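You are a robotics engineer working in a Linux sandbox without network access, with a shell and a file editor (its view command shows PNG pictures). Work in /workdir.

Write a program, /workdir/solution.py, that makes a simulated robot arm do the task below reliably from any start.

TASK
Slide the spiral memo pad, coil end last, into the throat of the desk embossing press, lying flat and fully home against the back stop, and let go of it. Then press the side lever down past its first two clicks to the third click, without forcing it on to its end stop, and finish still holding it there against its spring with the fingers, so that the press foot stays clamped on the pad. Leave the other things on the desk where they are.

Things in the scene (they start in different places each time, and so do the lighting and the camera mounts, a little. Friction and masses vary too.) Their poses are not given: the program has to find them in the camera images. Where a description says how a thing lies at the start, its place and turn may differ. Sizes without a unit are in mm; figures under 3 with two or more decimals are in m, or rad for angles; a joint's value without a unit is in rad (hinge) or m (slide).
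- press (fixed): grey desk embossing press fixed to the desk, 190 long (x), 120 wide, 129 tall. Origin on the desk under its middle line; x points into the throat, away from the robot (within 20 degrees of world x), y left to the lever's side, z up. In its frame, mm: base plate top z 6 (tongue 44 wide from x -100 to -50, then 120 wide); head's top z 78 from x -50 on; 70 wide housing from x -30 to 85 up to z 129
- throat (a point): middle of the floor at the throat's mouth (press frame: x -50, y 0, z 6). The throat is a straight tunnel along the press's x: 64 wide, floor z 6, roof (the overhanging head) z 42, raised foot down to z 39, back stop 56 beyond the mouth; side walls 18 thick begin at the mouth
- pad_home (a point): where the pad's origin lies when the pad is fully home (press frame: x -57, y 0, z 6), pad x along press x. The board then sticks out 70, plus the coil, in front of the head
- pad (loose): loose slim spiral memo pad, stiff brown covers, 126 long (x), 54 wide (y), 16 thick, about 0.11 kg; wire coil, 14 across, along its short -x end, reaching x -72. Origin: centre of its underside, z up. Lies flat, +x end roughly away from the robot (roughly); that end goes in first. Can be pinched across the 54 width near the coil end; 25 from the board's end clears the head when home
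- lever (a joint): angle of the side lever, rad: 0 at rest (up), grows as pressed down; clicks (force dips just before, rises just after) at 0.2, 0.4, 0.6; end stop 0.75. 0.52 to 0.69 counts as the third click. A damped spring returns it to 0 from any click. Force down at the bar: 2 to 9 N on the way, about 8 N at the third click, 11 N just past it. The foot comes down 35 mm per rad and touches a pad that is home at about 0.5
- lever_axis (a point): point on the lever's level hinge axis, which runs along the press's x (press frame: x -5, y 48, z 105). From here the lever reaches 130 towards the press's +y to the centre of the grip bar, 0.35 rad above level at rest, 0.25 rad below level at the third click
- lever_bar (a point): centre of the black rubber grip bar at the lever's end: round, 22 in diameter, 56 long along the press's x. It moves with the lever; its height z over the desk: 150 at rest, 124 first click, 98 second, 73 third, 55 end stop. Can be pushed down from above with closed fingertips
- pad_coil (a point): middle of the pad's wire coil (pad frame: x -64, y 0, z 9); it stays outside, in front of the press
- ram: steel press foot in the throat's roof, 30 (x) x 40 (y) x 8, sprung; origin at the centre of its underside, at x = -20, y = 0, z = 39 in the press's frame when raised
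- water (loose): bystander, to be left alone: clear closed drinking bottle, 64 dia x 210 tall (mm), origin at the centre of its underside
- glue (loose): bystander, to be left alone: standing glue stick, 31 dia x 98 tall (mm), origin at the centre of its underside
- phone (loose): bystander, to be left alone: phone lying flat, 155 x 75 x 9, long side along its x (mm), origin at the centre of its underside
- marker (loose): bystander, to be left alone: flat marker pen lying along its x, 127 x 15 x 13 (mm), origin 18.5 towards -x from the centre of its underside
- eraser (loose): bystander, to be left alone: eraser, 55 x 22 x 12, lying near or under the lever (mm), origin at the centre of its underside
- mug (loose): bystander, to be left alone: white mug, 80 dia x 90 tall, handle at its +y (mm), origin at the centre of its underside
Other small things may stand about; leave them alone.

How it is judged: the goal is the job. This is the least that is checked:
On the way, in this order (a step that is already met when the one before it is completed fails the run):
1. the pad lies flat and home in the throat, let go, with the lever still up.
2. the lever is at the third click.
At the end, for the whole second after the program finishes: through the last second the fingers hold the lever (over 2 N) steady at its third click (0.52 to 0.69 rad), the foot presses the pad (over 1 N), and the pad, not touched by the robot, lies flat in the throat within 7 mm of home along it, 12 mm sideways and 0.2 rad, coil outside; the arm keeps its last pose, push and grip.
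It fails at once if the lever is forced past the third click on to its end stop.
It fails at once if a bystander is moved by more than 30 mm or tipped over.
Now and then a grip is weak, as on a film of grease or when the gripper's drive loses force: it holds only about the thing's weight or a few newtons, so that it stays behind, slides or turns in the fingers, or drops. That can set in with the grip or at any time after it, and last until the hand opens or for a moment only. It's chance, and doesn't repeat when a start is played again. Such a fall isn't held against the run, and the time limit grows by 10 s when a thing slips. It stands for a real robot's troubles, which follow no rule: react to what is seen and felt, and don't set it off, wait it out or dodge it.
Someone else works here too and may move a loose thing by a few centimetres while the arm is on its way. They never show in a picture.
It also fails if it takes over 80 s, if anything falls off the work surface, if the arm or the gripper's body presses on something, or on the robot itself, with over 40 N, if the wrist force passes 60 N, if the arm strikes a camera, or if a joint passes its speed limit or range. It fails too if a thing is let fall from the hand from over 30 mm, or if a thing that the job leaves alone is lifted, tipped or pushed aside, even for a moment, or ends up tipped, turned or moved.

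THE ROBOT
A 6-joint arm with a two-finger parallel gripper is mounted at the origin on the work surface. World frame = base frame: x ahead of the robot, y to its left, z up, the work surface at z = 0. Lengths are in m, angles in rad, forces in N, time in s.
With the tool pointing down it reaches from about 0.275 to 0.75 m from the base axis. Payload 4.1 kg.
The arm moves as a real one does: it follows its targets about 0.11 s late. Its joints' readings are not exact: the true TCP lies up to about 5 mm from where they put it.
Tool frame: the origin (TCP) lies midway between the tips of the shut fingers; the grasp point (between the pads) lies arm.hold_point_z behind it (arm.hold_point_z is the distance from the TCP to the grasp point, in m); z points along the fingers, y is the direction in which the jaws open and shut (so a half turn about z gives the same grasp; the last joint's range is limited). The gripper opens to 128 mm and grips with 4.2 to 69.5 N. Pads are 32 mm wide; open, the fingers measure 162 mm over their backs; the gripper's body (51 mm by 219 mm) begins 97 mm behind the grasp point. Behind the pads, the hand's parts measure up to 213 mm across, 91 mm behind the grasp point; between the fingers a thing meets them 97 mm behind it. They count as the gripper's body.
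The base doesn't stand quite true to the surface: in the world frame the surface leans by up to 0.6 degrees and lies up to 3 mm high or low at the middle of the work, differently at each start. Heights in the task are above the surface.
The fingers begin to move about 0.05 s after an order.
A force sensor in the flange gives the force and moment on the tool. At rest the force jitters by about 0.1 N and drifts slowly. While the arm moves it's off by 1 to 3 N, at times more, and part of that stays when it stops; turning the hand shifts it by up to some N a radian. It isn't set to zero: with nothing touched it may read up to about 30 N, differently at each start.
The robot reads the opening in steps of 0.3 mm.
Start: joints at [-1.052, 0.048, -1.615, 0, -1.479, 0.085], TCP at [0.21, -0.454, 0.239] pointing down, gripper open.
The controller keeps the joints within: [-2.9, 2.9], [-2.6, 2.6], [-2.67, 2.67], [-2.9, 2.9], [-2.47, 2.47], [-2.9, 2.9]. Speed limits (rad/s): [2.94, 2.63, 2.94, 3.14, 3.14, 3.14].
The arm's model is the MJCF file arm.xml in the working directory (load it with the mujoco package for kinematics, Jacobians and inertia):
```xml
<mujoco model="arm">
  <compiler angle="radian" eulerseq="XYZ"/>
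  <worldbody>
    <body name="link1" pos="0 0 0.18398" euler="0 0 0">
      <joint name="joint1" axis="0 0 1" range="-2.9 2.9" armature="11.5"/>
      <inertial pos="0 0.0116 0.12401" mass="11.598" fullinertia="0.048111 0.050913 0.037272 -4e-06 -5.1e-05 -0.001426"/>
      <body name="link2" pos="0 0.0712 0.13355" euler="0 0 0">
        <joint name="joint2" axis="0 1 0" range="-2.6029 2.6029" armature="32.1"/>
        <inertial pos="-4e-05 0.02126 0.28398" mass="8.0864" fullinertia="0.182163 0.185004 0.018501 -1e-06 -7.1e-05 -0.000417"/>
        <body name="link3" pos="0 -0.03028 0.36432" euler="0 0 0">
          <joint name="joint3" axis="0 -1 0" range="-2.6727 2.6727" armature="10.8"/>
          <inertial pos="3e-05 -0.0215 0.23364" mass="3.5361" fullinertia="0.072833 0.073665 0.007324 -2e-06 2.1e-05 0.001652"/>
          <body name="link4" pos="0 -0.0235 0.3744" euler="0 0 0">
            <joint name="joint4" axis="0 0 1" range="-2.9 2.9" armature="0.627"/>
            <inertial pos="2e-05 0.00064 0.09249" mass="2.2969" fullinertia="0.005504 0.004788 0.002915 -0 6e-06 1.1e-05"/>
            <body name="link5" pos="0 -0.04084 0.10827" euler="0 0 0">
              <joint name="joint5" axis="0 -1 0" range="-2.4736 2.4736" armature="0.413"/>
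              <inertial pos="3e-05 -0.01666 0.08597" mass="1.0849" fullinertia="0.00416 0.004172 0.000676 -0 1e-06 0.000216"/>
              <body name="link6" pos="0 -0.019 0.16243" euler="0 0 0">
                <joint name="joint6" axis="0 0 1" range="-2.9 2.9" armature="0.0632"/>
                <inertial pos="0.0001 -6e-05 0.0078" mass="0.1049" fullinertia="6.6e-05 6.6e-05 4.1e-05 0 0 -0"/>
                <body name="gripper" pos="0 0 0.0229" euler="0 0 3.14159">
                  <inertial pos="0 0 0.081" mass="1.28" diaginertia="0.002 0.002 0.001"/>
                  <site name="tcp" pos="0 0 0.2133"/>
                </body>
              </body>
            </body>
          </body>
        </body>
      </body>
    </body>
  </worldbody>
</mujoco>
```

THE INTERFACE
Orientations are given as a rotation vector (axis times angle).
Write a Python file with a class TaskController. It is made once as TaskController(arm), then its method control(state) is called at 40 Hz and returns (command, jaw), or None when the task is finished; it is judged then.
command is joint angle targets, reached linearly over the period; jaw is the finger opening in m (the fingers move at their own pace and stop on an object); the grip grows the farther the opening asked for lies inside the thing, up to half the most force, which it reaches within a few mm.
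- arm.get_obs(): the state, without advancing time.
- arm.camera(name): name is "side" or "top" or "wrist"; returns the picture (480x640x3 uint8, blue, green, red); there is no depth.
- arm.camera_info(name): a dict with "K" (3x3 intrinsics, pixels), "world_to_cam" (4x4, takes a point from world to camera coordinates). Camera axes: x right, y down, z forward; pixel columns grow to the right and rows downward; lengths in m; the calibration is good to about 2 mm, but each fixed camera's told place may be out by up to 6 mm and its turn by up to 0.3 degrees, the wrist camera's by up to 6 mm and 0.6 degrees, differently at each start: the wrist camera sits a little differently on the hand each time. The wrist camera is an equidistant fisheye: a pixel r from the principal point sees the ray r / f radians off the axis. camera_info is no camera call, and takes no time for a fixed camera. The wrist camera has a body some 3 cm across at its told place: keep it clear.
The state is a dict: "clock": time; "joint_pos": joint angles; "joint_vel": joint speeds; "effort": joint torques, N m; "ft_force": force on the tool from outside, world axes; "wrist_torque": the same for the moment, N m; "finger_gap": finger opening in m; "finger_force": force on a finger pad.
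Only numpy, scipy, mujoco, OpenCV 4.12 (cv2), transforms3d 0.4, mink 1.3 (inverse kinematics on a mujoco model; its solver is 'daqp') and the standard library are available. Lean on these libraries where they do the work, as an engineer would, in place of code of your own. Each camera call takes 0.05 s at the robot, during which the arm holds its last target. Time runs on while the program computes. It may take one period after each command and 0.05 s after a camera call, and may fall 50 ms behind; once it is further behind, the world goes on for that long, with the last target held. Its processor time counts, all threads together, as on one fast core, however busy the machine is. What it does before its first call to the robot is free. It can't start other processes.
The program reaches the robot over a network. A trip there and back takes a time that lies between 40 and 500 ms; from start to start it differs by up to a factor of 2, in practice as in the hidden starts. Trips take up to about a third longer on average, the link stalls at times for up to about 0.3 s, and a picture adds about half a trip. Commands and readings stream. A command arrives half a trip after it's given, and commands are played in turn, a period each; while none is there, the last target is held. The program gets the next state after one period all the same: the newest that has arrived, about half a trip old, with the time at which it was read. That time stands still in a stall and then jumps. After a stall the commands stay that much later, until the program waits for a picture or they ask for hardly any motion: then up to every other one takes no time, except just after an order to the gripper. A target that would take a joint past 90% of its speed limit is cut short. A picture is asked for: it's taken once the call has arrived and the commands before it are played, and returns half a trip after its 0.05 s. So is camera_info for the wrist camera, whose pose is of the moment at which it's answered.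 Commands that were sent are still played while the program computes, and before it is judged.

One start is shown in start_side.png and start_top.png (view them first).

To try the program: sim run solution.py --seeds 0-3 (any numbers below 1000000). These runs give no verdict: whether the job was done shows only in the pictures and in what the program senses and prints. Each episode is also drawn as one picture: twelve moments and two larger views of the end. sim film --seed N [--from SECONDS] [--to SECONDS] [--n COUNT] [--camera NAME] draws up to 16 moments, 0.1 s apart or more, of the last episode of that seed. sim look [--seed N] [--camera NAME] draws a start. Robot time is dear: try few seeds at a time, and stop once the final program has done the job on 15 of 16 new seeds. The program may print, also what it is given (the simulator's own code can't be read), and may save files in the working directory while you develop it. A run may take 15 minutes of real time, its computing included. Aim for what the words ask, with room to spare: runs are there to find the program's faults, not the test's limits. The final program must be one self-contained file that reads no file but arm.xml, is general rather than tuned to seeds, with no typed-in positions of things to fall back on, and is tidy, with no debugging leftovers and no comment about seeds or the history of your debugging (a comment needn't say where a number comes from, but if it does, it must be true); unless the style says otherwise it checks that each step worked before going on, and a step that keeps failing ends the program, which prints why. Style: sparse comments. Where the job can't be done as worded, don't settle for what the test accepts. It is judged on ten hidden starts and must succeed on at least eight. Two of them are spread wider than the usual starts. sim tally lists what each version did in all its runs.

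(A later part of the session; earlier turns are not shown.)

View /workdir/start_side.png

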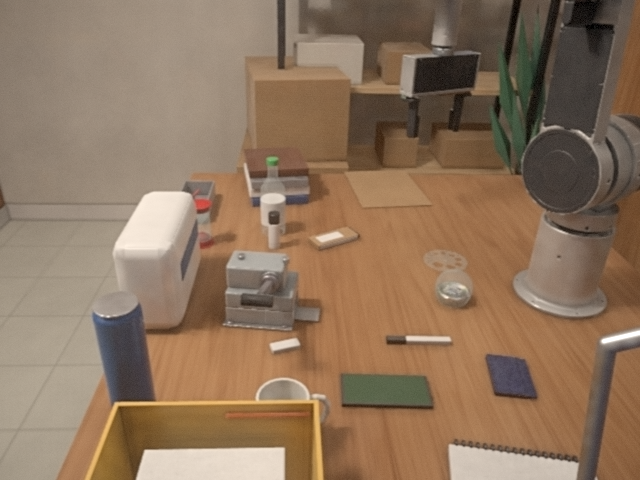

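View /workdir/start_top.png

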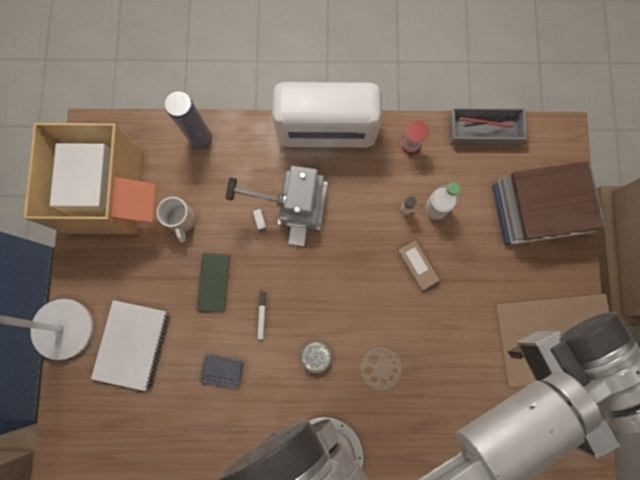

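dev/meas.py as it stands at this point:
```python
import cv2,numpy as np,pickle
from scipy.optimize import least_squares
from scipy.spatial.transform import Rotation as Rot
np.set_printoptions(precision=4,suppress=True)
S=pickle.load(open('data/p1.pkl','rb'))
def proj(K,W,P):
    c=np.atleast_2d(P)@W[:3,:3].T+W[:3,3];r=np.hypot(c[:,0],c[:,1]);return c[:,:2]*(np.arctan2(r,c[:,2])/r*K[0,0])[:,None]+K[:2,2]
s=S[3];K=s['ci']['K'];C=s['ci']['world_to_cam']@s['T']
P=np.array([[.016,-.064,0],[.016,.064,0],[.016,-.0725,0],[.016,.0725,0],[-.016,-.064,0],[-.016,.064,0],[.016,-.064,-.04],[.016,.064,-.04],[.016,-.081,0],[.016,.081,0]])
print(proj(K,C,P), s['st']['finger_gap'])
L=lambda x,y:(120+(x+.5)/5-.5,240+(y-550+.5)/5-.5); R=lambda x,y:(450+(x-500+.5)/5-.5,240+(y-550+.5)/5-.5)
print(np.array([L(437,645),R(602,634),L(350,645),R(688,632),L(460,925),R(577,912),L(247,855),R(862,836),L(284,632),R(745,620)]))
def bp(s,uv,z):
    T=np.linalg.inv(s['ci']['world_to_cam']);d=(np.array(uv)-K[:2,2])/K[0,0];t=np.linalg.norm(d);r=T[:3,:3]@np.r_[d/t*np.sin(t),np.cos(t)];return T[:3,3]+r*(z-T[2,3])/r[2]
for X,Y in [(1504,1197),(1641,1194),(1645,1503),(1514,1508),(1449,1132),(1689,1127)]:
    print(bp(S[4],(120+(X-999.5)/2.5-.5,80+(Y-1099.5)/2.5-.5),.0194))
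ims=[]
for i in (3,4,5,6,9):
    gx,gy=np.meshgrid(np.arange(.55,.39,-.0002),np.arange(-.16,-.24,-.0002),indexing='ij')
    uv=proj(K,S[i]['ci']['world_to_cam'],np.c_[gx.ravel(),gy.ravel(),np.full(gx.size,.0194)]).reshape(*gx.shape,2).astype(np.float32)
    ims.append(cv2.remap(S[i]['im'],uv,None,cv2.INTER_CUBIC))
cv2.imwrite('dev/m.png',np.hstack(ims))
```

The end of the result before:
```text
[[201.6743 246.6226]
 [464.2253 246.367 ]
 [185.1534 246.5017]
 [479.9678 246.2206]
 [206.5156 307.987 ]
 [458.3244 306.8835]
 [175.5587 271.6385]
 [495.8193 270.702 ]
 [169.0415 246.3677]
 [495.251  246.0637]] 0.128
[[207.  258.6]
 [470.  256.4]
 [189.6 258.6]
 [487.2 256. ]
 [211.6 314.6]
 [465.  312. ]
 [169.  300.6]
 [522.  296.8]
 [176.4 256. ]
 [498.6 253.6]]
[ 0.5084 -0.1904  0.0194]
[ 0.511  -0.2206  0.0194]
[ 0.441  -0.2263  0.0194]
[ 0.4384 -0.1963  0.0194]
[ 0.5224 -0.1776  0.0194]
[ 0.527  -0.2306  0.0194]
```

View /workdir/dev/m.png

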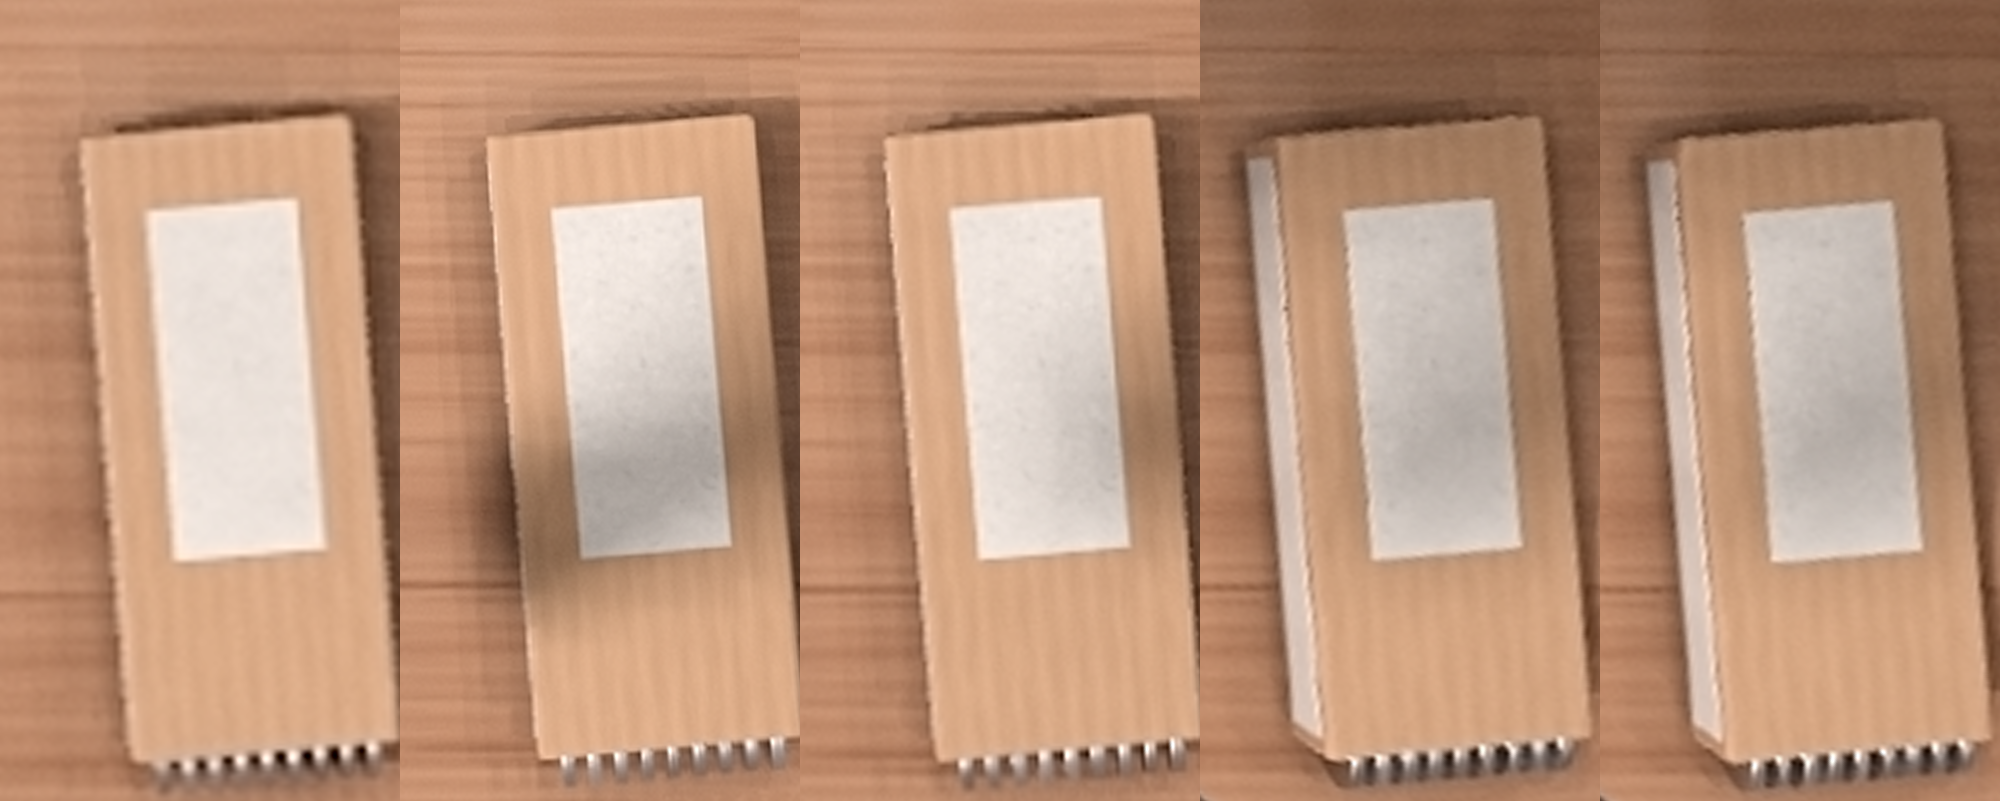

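```bash
cd /workdir; cat > dev/part1.py <<'E'
"""Slide the memo pad into the embossing press, then hold the lever at its third click."""
from collections import namedtuple
from itertools import product

import cv2
import mink
import mujoco
import numpy as np
from scipy.ndimage import distance_transform_edt, map_coordinates
from scipy.optimize import least_squares
from scipy.spatial.transform import Rotation, Slerp

cv2.setNumThreads(1)
inv, norm = np.linalg.inv, np.linalg.norm

PERIOD = 0.025
ATTEMPTS = 5

# Boxes are (low corner, high corner) in their owner's frame.
TONGUE = np.array([[-0.100, -0.022, 0], [-0.050, 0.022, 0.006]])
PLATE = np.array([[-0.050, -0.060, 0], [0.090, 0.060, 0.006]])
HEAD = np.array([[-0.050, -0.050, 0.042], [0.090, 0.050, 0.078]])
HOUSING = np.array([[-0.030, -0.035, 0.078], [0.085, 0.035, 0.129]])
LEVER = np.array([[-0.033, 0.035, 0.090], [0.023, 0.181, 0.161]])
PAD = np.array([[-0.072, -0.027, 0], [0.063, 0.027, 0.016]])
LABEL = np.array([[-0.022, -0.015, 0.016], [0.048, 0.015, 0.016]])
HAND_BODY = np.array([[-0.026, -0.110, -0.190], [0.026, 0.110, -0.102]])
HAND_CAMERA = np.array([[-0.045, -0.035, -0.215], [0.088, 0.035, -0.172]])

MOUTH_X, HOME_X, FLOOR_Z = -0.050, -0.057, 0.006
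LEVER_AXIS = np.array([-0.005, 0.048, 0.105])
LEVER_LENGTH, LEVER_RISE, THIRD_CLICK = 0.130, 0.35, 0.6
BAR_RADIUS, BAR_HALF = 0.011, 0.028
BOTTLE_RADIUS, CAP_Z = 0.032, 0.205
PAD_WIDTH = 0.054

TRAVEL_Z = 0.245     # fingertips clear the bottle
CARRY_Z = 0.015      # pad's underside: centres it between the throat's floor and the foot
TIP_Z = 0.004        # fingertips above the pad's underside
GRIP_X = -0.036
JAW_OPEN, JAW_RELEASE, JAW_GRIP = 0.128, 0.072, 0.044

CELL = 0.003
MAP_ORIGIN = np.array([0.15, -0.60])
MAP_XY = MAP_ORIGIN + CELL * np.moveaxis(np.mgrid[:250, :360], 0, -1)

Edge = namedtuple("Edge", "points along inside channel")
Grasp = namedtuple("Grasp", "in_pad opening insertable")


class Setback(Exception):
    """A step did not work."""


def pose(x=0.0, y=0.0, z=0.0, yaw=0.0, pitch=0.0, roll=0.0):
    T = np.eye(4)
    T[:3, :3] = Rotation.from_euler("ZYX", [yaw, pitch, roll]).as_matrix()
    T[:3, 3] = x, y, z
    return T


def tool_down(x, y, z, yaw=0.0, pitch=0.0):
    return pose(x, y, z, yaw, pitch, np.pi)


def yaw_of(T):
    return np.arctan2(T[1, 0], T[0, 0])


def at_height(T, z):
    return pose(z=z - T[2, 3]) @ T


def apply(T, points):
    return np.asarray(points) @ T[:3, :3].T + T[:3, 3]


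def grown(box, margin):
    return box + [[-margin], [margin]]


def box_points(box, step):
    axes = [np.linspace(a, b, int(np.ceil((b - a) / step)) + 1) for a, b in box.T]
    return np.array(list(product(*axes)))


def finger_boxes(gap):
    return [np.array([[-0.016, y, -0.102], [0.016, y + 0.017, 0]]) for y in (gap / 2, -gap / 2 - 0.017)]


def over_box(xy, T, box):
    """Which world positions lie over the box of a thing standing at T."""
    local = (xy - T[:2, 3]) @ T[:2, :2]
    return np.all((local >= box[0, :2]) & (local <= box[1, :2]), axis=-1)


def behind_box(points, eye, box):
    with np.errstate(divide="ignore", invalid="ignore"):
        t = (box[:, None] - eye) / (points - eye)
    return t.min(0).max(1) < np.minimum(t.max(0).min(1), 1)


def bar_centre(angle):
    return LEVER_AXIS + LEVER_LENGTH * np.array([0, np.cos(LEVER_RISE - angle), np.sin(LEVER_RISE - angle)])


# ---------------------------------------------------------------- vision

class View:
    """A picture and its camera. Wrist views also carry the tool's pose and finger gap."""

    def __init__(self, image, K, camera, tool=None, gap=None):
        self.image, self.K, self.tool, self.gap = image, K, tool, gap
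        self.eye, self.to_camera = camera[:3, 3], inv(camera)
        self.open = np.ones(image.shape[:2], np.float32)
        if tool is not None:
            for box in finger_boxes(gap) + [HAND_BODY]:
                uv = self.project(apply(tool, box_points(grown(box, 0.002), 0.04)))
                cv2.fillConvexPoly(self.open, cv2.convexHull(uv.astype(np.int32)), 0)

        blue, green, red = cv2.split(cv2.GaussianBlur(image.astype(np.float32), (0, 0), 0.8) + 1)
        uv = self.project(np.insert(MAP_XY[::3, ::3], 2, 0, axis=-1))
        seen = self.sample(self.open, uv) > 0.99
        desk_red, desk_blue, desk_green = (float(np.median(self.sample(c, uv)[seen]))
                                           for c in (red, blue / red, green / red))
        # All three are 0 on bare wood; grey and white stay so in shadow.
        self.grey = np.clip((blue / red - desk_blue) / max(0.92 - desk_blue, 0.15), -0.3, 1)
        self.white = (blue - desk_blue * red) / desk_red
        self.dark = 1 - red / desk_red
        self.not_desk = (self.grey > 0.4) | (np.abs(green / red - desk_green) > 0.15)

    def project(self, points):
        c = apply(self.to_camera, points)
        if self.tool is None:
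            scale = 1 / c[..., 2]
        else:
            r = np.hypot(c[..., 0], c[..., 1]) + 1e-12
            scale = np.arctan2(r, c[..., 2]) / r
        return c[..., :2] * scale[..., None] * self.K.diagonal()[:2] + self.K[:2, 2]

    @staticmethod
    def sample(channel, uv):
        return cv2.remap(channel, uv.astype(np.float32), None, cv2.INTER_LINEAR)

    def on_plane(self, channel, z):
        """The channel laid out on the map at height z; 0 where it is not seen."""
        return self.sample(channel * self.open, self.project(np.insert(MAP_XY, 2, z, axis=-1)))


def search(terms, yaws, allowed=True):
    """Best flat pose for terms (map, weight, patches); a term counts its worst patch."""
    best_score, best = -np.inf, None
    for yaw in yaws:
        turn, score = pose(yaw=yaw)[:2, :2], 0
        for layer, weight, patches in terms:
            shifts = np.array(patches) @ turn.T / CELL
            score = score + np.min([weight * cv2.warpAffine(layer, np.array([[1, 0, -j], [0, 1, -i]]), layer.shape[::-1])
                                    for i, j in shifts], axis=0)
        score = np.where(allowed, score, -9)
        cell = np.unravel_index(score.argmax(), score.shape)
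        if score[cell] > best_score:
            best_score, best = score[cell], pose(*MAP_XY[cell], yaw=yaw)
    return best, best_score


def smooth_plane(view, channel, z):
    return cv2.GaussianBlur(view.on_plane(channel, z), (0, 0), 1.3)


def search_press(view):
    low, high = smooth_plane(view, view.grey, FLOOR_Z), smooth_plane(view, view.grey, HOUSING[1, 2])
    x, y, z = bar_centre(0)
    bar = smooth_plane(view, np.clip(view.dark, 0, 1) * view.grey, z)
    terms = [(low, 1, list(product((-0.093, -0.07), (-0.015, 0.015)))),
             (low, -1, [(-0.108, 0), (-0.085, 0.031), (-0.085, -0.031)]),
             (high, 1, list(product((-0.02, 0.02), (-0.025, 0.025)))),
             (bar, 2, [(x - 0.02, y), (x, y), (x + 0.02, y)]),
             (bar, -0.5, [(x - 0.037, y)]), (bar, -0.5, [(x + 0.037, y)]), (bar, -0.5, [(x, y + 0.02)])]
    return search(terms, np.radians(np.arange(-32, 33, 2)))


def search_pad(view, allowed):
    """The pad is known by its white label, which has brown cover all round it."""
    grey = smooth_plane(view, view.grey, PAD[1, 2])
    white = smooth_plane(view, np.clip(view.white, 0, 0.5), PAD[1, 2])
    label = list(product((-0.016, 0.013, 0.042), (-0.008, 0.008)))
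    cover = list(product((-0.014, 0.04), (-0.0215, 0.0215))) + [(0.055, 0), (-0.03, 0), (-0.045, 0)]
    return search([(grey, 0.5, label), (white, 1, label), (grey, -1, cover)],
                  np.radians(np.arange(-90, 90, 5)), allowed)


def find_bottle(view):
    """Where the bottle stands, from its green cap; None unless the whole cap shows."""
    blue, green, red = cv2.split(view.image.astype(np.float32))
    cap = view.on_plane(green - np.maximum(red, blue), CAP_Z) > 22
    _, _, stats, centres = cv2.connectedComponentsWithStats(cap.astype(np.uint8))
    caps = [(area, centre) for (_, _, w, h, area), centre in zip(stats, centres)
            if 0.022 < CELL * min(w, h) and CELL * max(w, h) < 0.055 and area > 0.6 * w * h]
    return MAP_ORIGIN + CELL * max(caps, key=lambda c: c[0])[1][::-1] if caps else None


def edge(a, b, inside, channel):
    """A straight edge; the channel is higher on the side of the point `inside`."""
    a, b = np.array(a, float), np.array(b, float)
    length = norm(b - a)
    t = np.linspace(0.1, 0.9, max(5, int(length / 0.002)))
    return Edge(a + t[:, None] * (b - a), (b - a) / length, np.array(inside, float), channel)


def finger_outline(view, _):
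    edges = []
    for side in (-1, 1):
        def at(x, out, z=0.0):
            return x, side * (view.gap / 2 + out), z
        edges += [edge(at(0.0146, 0), at(0.0146, 0.008), at(0, 0.004), view.dark),
                  edge(at(0.016, 0.0085), at(0.016, 0.016), at(0, 0.012), view.dark),
                  edge(at(0.011, 0), at(0, 0.006), at(0.006, 0.012), view.dark),
                  edge(at(-0.011, 0), at(0, 0.006), at(-0.006, 0.012), view.dark),
                  edge(at(-0.0146, 0), at(-0.0146, 0, -0.018), at(0, 0.012), view.dark)]
    return edges


def press_outline(view, T):
    eye = apply(inv(T), view.eye)
    middle = (-0.075, 0, FLOOR_Z)
    z = FLOOR_Z if eye[0] > -0.1 else 0
    edges = [edge((-0.1, -0.022, z), (-0.1, 0.022, z), middle, view.white)]
    for side in (-1, 1):
        z = FLOOR_Z if side * eye[1] < 0.022 else 0
        edges.append(edge((-0.1, side * 0.022, z), (-0.06, side * 0.022, z), middle, view.white))
        if eye[0] > MOUTH_X:
            edges.append(edge((MOUTH_X, side * 0.024, 0.077), (MOUTH_X, side * 0.048, 0.077), (0, 0, 0.077), view.white))
    centre, axis = bar_centre(0), np.array([1.0, 0, 0])
    facing = (eye - centre) * [0, 1, 1]
    facing *= BAR_RADIUS / norm(facing)
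    across = np.cross(axis, facing)
    for side in (-1, 1):
        flank, end = centre + side * across, centre + side * BAR_HALF * axis + 0.85 * facing
        edges.append(edge(end - 0.5 * across, end + 0.5 * across, centre, view.dark))
        for half in (-axis, axis):
            edges.append(edge(flank + 0.008 * half, flank + 0.026 * half, centre, view.dark))
    return edges


def label_outline(view, T, press):
    (x0, y0, z), (x1, y1, _) = LABEL
    corners = [(x0, y0, z), (x0, y1, z), (x1, y1, z), (x1, y0, z)]
    eye, edges = apply(inv(press), view.eye), []
    for a, b in zip(corners, corners[1:] + corners[:1]):
        e = edge(a, b, LABEL.mean(0), view.white)
        world = apply(T, e.points)
        seen = view.sample(view.open, view.project(world)[None])[0] > 0.99
        for box in (HEAD, HOUSING):
            seen &= ~behind_box(apply(inv(press), world), eye, grown(box, 0.003))
        if seen.sum() >= 4:
            edges.append(e._replace(points=e.points[seen]))
    return edges if len(edges) >= 3 else []


def trace(view, T, e, reach):
    """Image points of the strongest step within `reach` pixels across an edge, and its normals."""
    uv = view.project(apply(T, e.points))
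    normal = (view.project(apply(T, e.points + 1e-4 * e.along)) - uv)[:, ::-1] * [1, -1]
    normal /= norm(normal, axis=1, keepdims=True)
    normal *= np.sign(np.sum(normal * (uv - view.project(apply(T, e.inside)))))
    steps = np.arange(-reach - 1, reach + 1.1, 0.25)
    profile = view.sample(e.channel, uv[:, None] + steps[:, None] * normal[:, None])
    drop, steps = profile[:, :-8] - profile[:, 8:], steps[4:-4]
    peak = drop.max(1, keepdims=True)
    weight = np.maximum(drop - 0.6 * peak, 1e-9) * (np.abs(steps - steps[drop.argmax(1), None]) < 2)
    offset = weight @ steps / weight.sum(1)
    return uv + offset[:, None] * normal, normal, peak[:, 0] > 0.04


def fit(guess, views, outline, spread, reaches=(12, 6, 3)):
    """Fit an outline to the views; `spread` is the guess's uncertainty in pose()'s arguments.

    Returns the pose and, for each edge, the share of its points found where they should be.
    """
    spread, x, support = np.array(spread), np.zeros(6), np.zeros(1)
    for reach in reaches:
        T = guess @ pose(*(x * spread))
        traces = [(view, e.points, *trace(view, T, e, reach)) for view in views for e in outline(view, T)]
        if not traces:
            return guess, np.zeros(1)

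        def misses(x):
            T = guess @ pose(*(x * spread))
            return [np.where(found, np.sum((view.project(apply(T, points)) - uv) * normal, axis=1), 9.0)
                    for view, points, uv, normal, found in traces]

        x = least_squares(lambda x: np.concatenate(misses(x) + [0.3 * x]), x,
                          loss="cauchy", f_scale=reach / 4, max_nfev=15).x
        support = np.array([np.mean(np.abs(m) < 1.5) for m in misses(x)])
    return guess @ pose(*(x * spread)), support


# ---------------------------------------------------------------- planning

class Surroundings:
    """Distance maps: to anything on the desk, and to what is tall enough to meet the hand."""

    def __init__(self, views, press, pad, bottle):
        # A cell is free if any camera sees bare desk through it.
        taken = np.ones(MAP_XY.shape[:2], bool)
        for view in views:
            things = cv2.morphologyEx(view.not_desk.astype(np.uint8), cv2.MORPH_OPEN, np.ones((3, 3)))
            desk = 1 - cv2.dilate(things, np.ones((5, 5)))
            taken &= view.on_plane(desk, press[2, 3] + 0.012) < 0.5
        for T, box in ((pad, PAD), (press, TONGUE), (press, PLATE)):
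            taken &= ~over_box(MAP_XY, T, grown(box, 0.009))
        taken = cv2.morphologyEx(taken.astype(np.uint8), cv2.MORPH_OPEN, np.ones((3, 3))) > 0

        tallest = np.zeros_like(taken) if bottle is None else norm(MAP_XY - bottle, axis=-1) < BOTTLE_RADIUS + CELL
        tall = tallest | over_box(MAP_XY, press, HOUSING) | over_box(MAP_XY, press, LEVER)
        taken |= tall | over_box(MAP_XY, press, PLATE)
        self.maps = [CELL * (distance_transform_edt(~m) - distance_transform_edt(m)) for m in (taken, tall, tallest)]
        self.press = press

    def clearance(self, places, parts):
        """Least clearance of the parts (points in the pad's frame, per map) at places (x, y, yaw)."""
        x, y, yaw = np.moveaxis(np.asarray(places), -1, 0)[..., None]
        c, s = np.cos(yaw), np.sin(yaw)
        gaps = []
        for distance, points in zip(self.maps, parts):
            px, py = np.unique(points[:, :2].round(3), axis=0).T
            cells = [(x + c * px - s * py - MAP_ORIGIN[0]) / CELL, (y + s * px + c * py - MAP_ORIGIN[1]) / CELL]
            gaps.append(map_coordinates(distance, cells, order=0, mode="nearest").min(-1))
        return np.min(gaps, axis=0)

    @staticmethod
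    def hand_parts(in_pad, gap, loaded=False):
        fingers = apply(in_pad, np.vstack([box_points(box, 0.017) for box in finger_boxes(gap)]))
        low = np.vstack([fingers, box_points(PAD, 0.02)]) if loaded else fingers
        return low, apply(in_pad, box_points(HAND_BODY, 0.03)), apply(in_pad, box_points(HAND_CAMERA, 0.04))

    def choose_grasp(self, pad):
        """Upright near the coil if there is room; else leaning, or further along the pad."""
        place, options = (*pad[:2, 3], yaw_of(pad)), []
        for x, lean, opening in product((GRIP_X, -0.046, -0.022, 0, 0.025, 0.046), (0, -0.26, 0.26), (0.1, 0.085, JAW_RELEASE)):
            in_pad = tool_down(x, 0, TIP_Z + 0.014 * abs(lean), pitch=lean)
            parts = self.hand_parts(in_pad, opening)
            fingers = apply(pad, parts[0])
            if over_box(fingers[:, :2], self.press, grown(TONGUE, 0.004)).any():
                in_pad[2, 3] += max(0, self.press[2, 3] + FLOOR_Z + 0.003 - fingers[:, 2].min())
            gap, insertable = self.clearance(place, parts), x < -0.02 and lean <= 0
            merit = (min(gap, 0.014) + 0.2 * min(gap, 0.03) + 0.005 * insertable
                     - 0.01 * abs(lean) - 0.01 * abs(x - GRIP_X) + 0.02 * opening)
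            options.append((merit, gap, Grasp(in_pad, opening, insertable)))
        _, gap, grasp = max(options, key=lambda option: option[0])
        if gap < 0.003:
            raise Setback("there is no room for the hand round the pad")
        return grasp

    def staging_place(self, in_pad):
        """The pad lined up in front of the throat."""
        places = [(*apply(self.press, (MOUTH_X - PAD[1, 0] - d, 0, 0))[:2], yaw_of(self.press))
                  for d in (0.012, 0.02, 0.03, 0.04)]
        return np.array(places[self.clearance(places, self.hand_parts(in_pad, PAD_WIDTH, True)).argmax()])

    def open_place(self):
        """Somewhere roomy to set the pad down for a better grasp."""
        in_pad = tool_down(GRIP_X, 0, TIP_Z)
        places = self.reachable_places([yaw_of(self.press)])
        gaps = np.min([self.clearance(places, self.hand_parts(pose(x) @ in_pad, 0.1, True)) for x in (0, 0.05, 0.1)], axis=0)
        detour = norm(places - self.staging_place(in_pad), axis=1)
        return places[np.argmax(np.minimum(gaps, 0.06) - 0.05 * detour)]

    @staticmethod
    def reachable_places(yaws):
        places = np.array(list(product(np.arange(0.26, 0.7, 0.04), np.arange(-0.44, 0.3, 0.04), yaws)))
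        radius = norm(places[:, :2], axis=1)
        return places[(radius > 0.35) & (radius < 0.7)]

    def low_route(self, start, goal, in_pad):
        """Places that take the held pad to the goal just above the desk; None if it is walled in."""
        parts = self.hand_parts(in_pad, PAD_WIDTH, True)
        vias = np.vstack([(start + goal) / 2, self.reachable_places([start[2], goal[2]])])
        paths = np.concatenate([np.linspace(start, vias, 16), np.linspace(vias, goal, 16)])
        gaps = self.clearance(paths, parts)
        steps = norm(np.diff(paths, axis=0) * [1, 1, 0.1], axis=-1)
        crowding = np.maximum(1 - gaps[1:] / 0.045, 0) ** 2
        cost = np.sum(steps * (1 + 15 * crowding), axis=0) - 20 * np.minimum(gaps.min(0), 0.02)
        cost[0] -= 0.03
        best = cost.argmin()
        if gaps[:, best].min() < min(0.012, gaps[0, 0] - CELL, gaps[-1, 0] - CELL):
            return None
        return [goal] if best == 0 else [vias[best], goal]
E
for s in $(seq 40 99); do f=$(sim look --seed $s --camera top | awk '{print $2}'); mv $f looks/top_$s.png; done
cat > dev/t1.py <<'E'
import sys,pickle,time;sys.path.insert(0,'dev')
from part1 import *
np.set_printoptions(precision=4,suppress=True,linewidth=200)
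def six(T):return np.r_[T[:3,3]*1000,Rotation.from_matrix(T[:3,:3]).as_euler('ZYX',degrees=True)].round(2)
S=pickle.load(open('data/p1.pkl','rb'))
mount=inv(S[2]['T'])@inv(S[2]['ci']['world_to_cam'])
mk=lambda s,m:View(s['im'],s['ci']['K'],s['T']@m,s['T'],s['st']['finger_gap'])
for i in (12,11,10,7,4,3,2):
    v=mk(S[i],mount);T,sup=fit(v.tool,[v],finger_outline,(.004,.004,.004,.006,.003,.003),(20,10,5,3));print(six(inv(v.tool)@T),sup)
print([np.sum((trace(v,T,e,3)[0]-v.project(apply(T,e.points)))*trace(v,T,e,3)[1],1).round(2) for e in finger_outline(v,T)])
m2=inv(T)@v.tool@mount
V={i:mk(S[i],m2) for i in range(2,11)}
t=time.time();P,sc=search_press(V[7]);print(six(P),sc,time.time()-t)
for ids in ([7],[8],[7,8],[7,6],[7,10],[7,8,10]):
    t=time.time();Q,sup=fit(P,[V[i] for i in ids],press_outline,(.01,.01,.005,.05,.003,.003));print(ids,six(Q),sup.round(1),time.time()-t)
for i in (3,4,5,6):
    t=time.time();G,sc=search_pad(V[i],True)
    for sp in (0,.05):
        R,sup=fit(G,[V[i]],lambda v,T:label_outline(v,T,Q),(.01,.01,.01,.1,sp,sp));print(i,sc,six(R),sup,time.time()-t)
ci=S[0]['ci'];ims=[]
for s in range(100):
    im=cv2.imread(f'looks/top_{s}.png');v=View(im,ci['K'],inv(ci['world_to_cam']))
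    P,a=search_press(v);al=~over_box(MAP_XY,P,grown(PLATE,.01));G,b=search_pad(v,al);_,b2=search_pad(v,al&(norm(MAP_XY-G[:2,3],axis=-1)>.05));B=find_bottle(v)
    print(s,six(P)[[0,1,3]],'%.2f'%a,six(G)[[0,1,3]],'%.2f %.2f'%(b,b2),None if B is None else (apply(inv(G),[*B,0])[:2]*1000).round())
    im=im.copy()
    for T,bx in((P,TONGUE),(P,HOUSING),(G,PAD)):cv2.polylines(im,[cv2.convexHull(v.project(apply(T,box_points(bx,1))).round().astype(np.int32))],True,(0,255,0))
    ims.append(im[140:350,240:500][::1,::1])
cv2.imwrite('dev/m.png',cv2.resize(np.vstack([np.hstack(ims[i*10:i*10+10]) for i in range(10)]),None,fx=.75,fy=.75,interpolation=cv2.INTER_AREA))
E
python dev/t1.py
```

View /workdir/dev/m.png

```text
[-3.62  3.12 -2.   -0.33  0.    0.16] [1.     1.     0.3333 0.8333 1.     1.     1.     0.     1.     1.    ]
[-3.57  3.08 -2.28 -0.26  0.04  0.37] [1. 1. 1. 1. 1. 1. 1. 0. 1. 1.]
[-3.58  3.01 -2.26 -0.26 -0.06  0.44] [1. 1. 1. 1. 1. 1. 1. 1. 1. 1.]
[-3.62  3.08 -2.18 -0.19 -0.06  0.6 ] [1. 1. 1. 1. 1. 1. 1. 1. 1. 1.]
[-3.67  2.9  -2.05 -0.27 -0.13  0.37] [1. 1. 1. 1. 1. 1. 1. 1. 1. 1.]
[-3.62  3.   -2.2  -0.25 -0.16  0.48] [1. 1. 1. 1. 1. 1. 1. 1. 1. 1.]
[-3.66  3.03 -2.14 -0.23 -0.19  0.5 ] [1. 1. 1. 1. 1. 1. 1. 1. 1. 1.]
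[array([0.32, 0.44, 0.45, 0.44, 0.37]), array([-0.2 , -0.36, -0.27, -0.27, -0.45]), array([ 0.07, -0.19, -0.26, -0.09, -0.16,  0.04]), array([ 0.18,  0.07,  0.08, -0.07, -0.14, -0.17]), array([ 0.09,  0.11,  0.08,  0.04,  0.12,  0.02,  0.01,  0.04, -0.03]), array([-0.18, -0.01,  0.11,  0.11,  0.13]), array([-0.26, -0.42,  0.04,  0.04, -0.35]), array([0.47, 0.47, 0.47, 0.4 , 0.46, 0.27]), array([-0.09, -0.08, -0.08, -0.03, -0.06, -0.13]), array([ 0.08, -0.12, -0.37, -0.55, -0.37, -0.34, -0.22, -0.29, -0.29])]
[645. -78.   0. -14.   0.   0.] 2.9347956 0.2348194122314453
[7] [641.54 -80.31   1.57 -14.59   0.11  -1.16] [1. 1. 1. 1. 1. 1. 1. 1. 1. 1. 1.] 0.037911176681518555
[8] [638.9  -83.22  -3.95 -14.8    0.19  -1.65] [1. 1. 1. 1. 1. 1. 0. 1. 1.] 0.037618398666381836
[7, 8] [641.31 -79.91   1.94 -14.28   0.27   0.05] [1.  1.  1.  1.  1.  1.  1.  1.  1.  1.  1.  1.  1.  0.3 0.  1.  0.  0.  1.  1. ] 0.0688021183013916
[7, 6] [641.61 -80.6    2.17 -14.59   0.02  -1.1 ] [1. 1. 1. 1. 1. 1. 1. 1. 1. 1. 1. 1. 1. 1. 0. 0. 0. 0. 0. 0.] 0.05745530128479004
[7, 10] [641.17 -80.12   0.7  -14.53   0.39  -1.87] [1.  1.  1.  1.  1.  1.  1.  1.  0.2 1.  1.  1.  1.  1.  0.  0.  0.  0.  0.  0. ] 0.09160089492797852
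[7, 8, 10] [641.14 -79.55   1.82 -14.25   0.41   0.16] [1.  1.  1.  1.  1.  1.  1.  1.  1.  1.  1.  1.  1.  0.  0.  0.9 0.  0.  1.  1.  1.  1.  1.  0.  0.  0.  0.  0.  0. ] 0.09077787399291992
3 0.6008229 [ 465.81 -207.23    4.95    4.61    0.      0.  ] [1. 1. 1. 1.] 0.31867480278015137
3 0.6008229 [ 466.65 -207.34    5.49    4.73   -3.27   -0.75] [1. 1. 1. 1.] 0.35315775871276855
4 0.5149058 [ 465.41 -206.5     2.5     4.64    0.      0.  ] [1. 1. 1. 1.] 0.32674646377563477
4 0.5149058 [ 465.66 -206.8     2.45    4.73   -1.09   -1.19] [1. 1. 1. 1.] 0.34797215461730957
5 0.6104428 [ 465.69 -206.8     3.77    4.57    0.      0.  ] [1. 1. 1. 1.] 0.29601359367370605
5 0.6104428 [ 466.15 -206.99    3.9     4.67   -1.9    -0.88] [1. 1. 1. 1.] 0.3203277587890625
6 0.5360002 [ 465.05 -205.89    3.75    4.49    0.      0.  ] [1. 1. 1. 1.] 0.30704355239868164
6 0.5360002 [ 465.1  -206.02    3.65    4.61   -0.21   -0.27] [1. 1. 1. 1.] 0.3242356777191162
0 [645. -75. -14.] 1.98 [ 471. -201.    5.] 0.32 0.18 None
1 [690.  27.  18.] 1.89 [ 447. -381.   -5.] 0.26 0.09 [225.  58.]
2 [618.  90.   8.] 2.05 [ 585. -249.   20.] 0.25 0.19 None
3 [645. -27.   2.] 2.13 [ 489. -360.  -10.] 0.33 0.15 [165. -26.]
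4 [ 591. -108.  -14.] 1.68 [ 432. -345.  -20.] 0.36 0.21 None
5 [ 573. -105.   -6.] 2.09 [636. 192.  50.] 0.28 0.26 [-368. -331.]
6 [ 693. -138.   -6.] 1.83 [ 600. -282.  -20.] 0.28 0.21 None
7 [630.  69. -16.] 2.21 [ 336. -276.   20.] 0.35 0.16 [ 219. -213.]
8 [591. -21.   8.] 1.92 [ 501. -204.  -15.] 0.28 0.11 [ 144. -101.]
9 [531.  63.  12.] 1.84 [ 465. -192.   40.] 0.31 0.17 [  -7. -221.]
10 [645. -24. -12.] 1.76 [ 519. -213.   40.] 0.28 0.21 None
11 [ 474. -138.  -16.] 1.67 [ 372. -336.  -55.] 0.34 0.19 None
12 [648.  30. -12.] 2.01 [ 405. -360.  -20.] 0.28 0.27 [236. 107.]
13 [588.  15.  -6.] 1.96 [ 495. -210.   -5.] 0.27 0.09 None
14 [696.  12.  10.] 2.06 [ 573. -201.    5.] 0.31 0.19 None
15 [ 597. -126.  -16.] 1.75 [ 444. -324.  -15.] 0.29 0.20 None
16 [504.  24.   0.] 2.06 [ 546. -306.   15.] 0.33 0.12 None
17 [ 645. -162.   -4.] 2.00 [ 468. -300.   10.] 0.26 0.20 [ 155. -133.]
18 [510. -87. -14.] 1.93 [ 453. -216.  -15.] 0.30 0.19 None
19 [600. -84. -14.] 1.87 [ 525. -249.  -15.] 0.36 0.20 None
20 [549.  63.   2.] 1.96 [ 525. -357.   25.] 0.35 0.15 [129. -54.]
21 [549. 105. -12.] 1.77 [ 507. -252.  -50.] 0.28 0.07 None
22 [660. -15.   2.] 2.12 [ 480. -342.   30.] 0.33 0.09 [110. -93.]
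23 [549. -21. -14.] 2.03 [ 486. -183.  -30.] 0.30 0.18 None
24 [ 594. -120.   -2.] 1.86 [ 405. -342.  -25.] 0.27 0.16 [262.  87.]
25 [588.  21.   0.] 1.80 [ 477. -237.   25.] 0.26 0.06 None
26 [570. -99.  10.] 1.75 [ 528. -273.  -30.] 0.39 0.25 None
27 [603.  15.  -6.] 1.97 [ 480. -234.  -45.] 0.37 0.21 None
28 [522.  42. -14.] 2.07 [ 444. -384.   40.] 0.35 0.12 None
29 [678. -30.  -6.] 1.97 [ 474. -408.   10.] 0.27 0.16 [130.  -9.]
30 [507.  96.  12.] 1.90 [ 516. -186.  -25.] 0.34 0.26 None
31 [ 615. -153.    4.] 1.86 [ 528. -369.  -20.] 0.37 0.21 None
32 [669.  78.  -2.] 2.08 [ 465. -156.   30.] 0.34 0.14 [  89. -270.]
33 [ 693. -108.   -8.] 2.05 [ 555. -297.   10.] 0.26 0.22 [ 74. -92.]
34 [612. 108.   0.] 1.77 [ 462. -129.   10.] 0.29 0.09 None
35 [ 612. -126.   14.] 1.72 [ 504. -408.   30.] 0.29 0.24 None
36 [516. -72.  -4.] 1.95 [ 447. -267.    0.] 0.36 0.16 None
37 [597.  36.   8.] 2.12 [ 165. -561.  -55.] 0.28 0.28 [136. 500.]
38 [636.  27.   2.] 1.74 [ 633. -330.   -5.] 0.29 0.18 None
39 [654.   0.  -6.] 1.80 [ 543. -288.    0.] 0.29 0.19 None
40 [615. -96. -14.] 1.91 [ 519. -321.  -10.] 0.33 0.16 None
41 [672.  93.  10.] 1.92 [ 471. -327.  -10.] 0.26 0.08 None
42 [597.  30.   4.] 2.08 [ 519. -153.   15.] 0.31 0.09 [  41. -190.]
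43 [528. -39.  10.] 2.06 [ 426. -318.  -25.] 0.28 0.21 [212.  13.]
44 [549.  24.  16.] 2.20 [ 444. -321.    0.] 0.28 0.10 None
45 [ 552. -150.   10.] 2.02 [ 471. -327.  -20.] 0.30 0.17 None
46 [588. -69.   6.] 2.02 [ 459. -306.   10.] 0.25 0.25 None
47 [660.   6. -10.] 2.12 [ 570. -210.   50.] 0.32 0.13 [-107. -181.]
48 [525. -63.   4.] 2.26 [ 510. -219.   -5.] 0.29 0.19 None
49 [552. -54.   0.] 1.83 [ 483. -345.   30.] 0.31 0.13 None
50 [606.  87.  16.] 2.23 [ 390. -258.   15.] 0.37 0.14 [ 185. -179.]
51 [588.  75. -10.] 2.22 [ 492. -246.   40.] 0.29 0.09 None
52 [582.  27. -14.] 2.00 [ 462. -213.  -25.] 0.32 0.10 [227. -37.]
53 [606.   6.  16.] 1.96 [ 447. -192.   20.] 0.33 0.24 None
54 [654. -57.   4.] 1.80 [ 375. -309.  -15.] 0.34 0.21 None
55 [654. 120.  -8.] 2.27 [ 501. -339.   25.] 0.26 0.11 [124. -79.]
56 [567.  15.  10.] 1.93 [ 522. -276.  -10.] 0.31 0.19 [196. -50.]
57 [546.   3.  -4.] 2.17 [588. 150.  25.] 0.25 0.24 [-155. -512.]
58 [594.  75. -18.] 1.85 [ 456. -381.  -35.] 0.31 0.23 None
59 [564. -99.   0.] 1.89 [ 447. -378.   15.] 0.27 0.18 [224.  16.]
60 [579.  12.  16.] 1.82 [ 519. -141.   30.] 0.36 0.26 None
61 [546.   3.   6.] 2.07 [ 486. -207.   45.] 0.31 0.06 None
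62 [570.  66.  -6.] 1.91 [ 396. -288.   30.] 0.35 0.06 None
63 [525.  21.   2.] 1.97 [ 441. -312.  -20.] 0.23 0.20 None
64 [537.  51.   0.] 2.06 [ 591. -348.   30.] 0.27 0.07 [145.  35.]
65 [678. -78. -10.] 2.15 [ 600. -261.  -30.] 0.30 0.23 [  87. -107.]
66 [534.  60.   6.] 2.10 [ 561. -258.  -15.] 0.34 0.13 [114. -98.]
67 [552. -12.  -8.] 2.17 [ 516. -369.  -25.] 0.32 0.12 [95. 98.]
68 [597.  18.   0.] 2.15 [ 489. -147.   -5.] 0.35 0.15 [ 177. -257.]
69 [537. -15.   8.] 1.93 [ 477. -303.  -15.] 0.27 0.19 None
70 [669. -93.  14.] 1.96 [ 603. -291.  -45.] 0.32 0.24 [144. -23.]
71 [528.  -6.   6.] 1.91 [ 537. -408.    5.] 0.25 0.16 None
72 [ 567. -138.  -16.] 1.84 [ 444. -312.  -30.] 0.27 0.18 [179.  28.]
73 [309. 450.  -6.] 1.88 [ 504. -294.   10.] 0.32 0.16 None
74 [537.   6.   4.] 2.36 [ 492. -174.   30.] 0.33 0.14 None
75 [504. -69.   8.] 1.87 [ 501. -252.   15.] 0.33 0.16 None
76 [696.  12.   8.] 2.14 [ 459. -228.   25.] 0.28 0.24 [  74. -218.]
77 [537. -42.  -6.] 1.93 [ 432. -366.  -20.] 0.31 0.18 None
78 [690. -63.  12.] 2.13 [ 501. -273.  -10.] 0.30 0.16 None
79 [615. -63. -18.] 1.86 [ 429. -195.   25.] 0.31 0.19 None
80 [663.  21.   2.] 1.86 [ 522. -372.    5.] 0.31 0.18 None
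81 [684.  48.   6.] 1.95 [ 393. -324.  -50.] 0.40 0.20 None
82 [573.  -9.  14.] 2.07 [ 468. -207.    5.] 0.37 0.25 None
83 [ 573. -132.   -4.] 1.85 [ 528. -261.    5.] 0.30 0.27 None
84 [660.  42.  12.] 1.89 [ 489. -114.   10.] 0.37 0.19 None
85 [ 645. -102.    0.] 1.97 [ 528. -336.  -10.] 0.30 0.19 None
86 [618.  57.  -2.] 1.91 [ 558. -186.  -15.] 0.33 0.22 None
87 [525.  30.   2.] 2.18 [ 462. -294.  -20.] 0.25 0.19 [208.   4.]
88 [654. -42.   6.] 2.09 [ 564. -258.  -20.] 0.33 0.19 None
89 [615. -90. -16.] 2.04 [ 531. -270.   25.] 0.24 0.20 None
90 [504. -51.   0.] 1.89 [ 573. -318.    5.] 0.36 0.24 None
91 [615.  18.  -4.] 2.03 [ 558. -327.   15.] 0.26 0.16 [110. -62.]
92 [ 525. -141.   -4.] 1.83 [ 510. -294.  -10.] 0.28 0.18 None
93 [ 522. -111.   -2.] 1.79 [ 540. -252.   15.] 0.27 0.18 None
94 [519. -51. -16.] 1.96 [ 432. -201.   40.] 0.32 0.26 [  87. -249.]
95 [708. -84.  -8.] 2.26 [ 570. -222.   20.] 0.32 0.30 [  61. -173.]
96 [555.  -6.   0.] 2.03 [ 495. -270.   35.] 0.33 0.08 None
97 [531.  12.  16.] 1.87 [ 534. -204.   -5.] 0.25 0.19 None
98 [621. 108.  -4.] 1.99 [ 555. -264.  -15.] 0.31 0.19 None
99 [555.  42.  14.] 1.95 [ 546. -138.    5.] 0.30 0.14 [  69. -236.]
```

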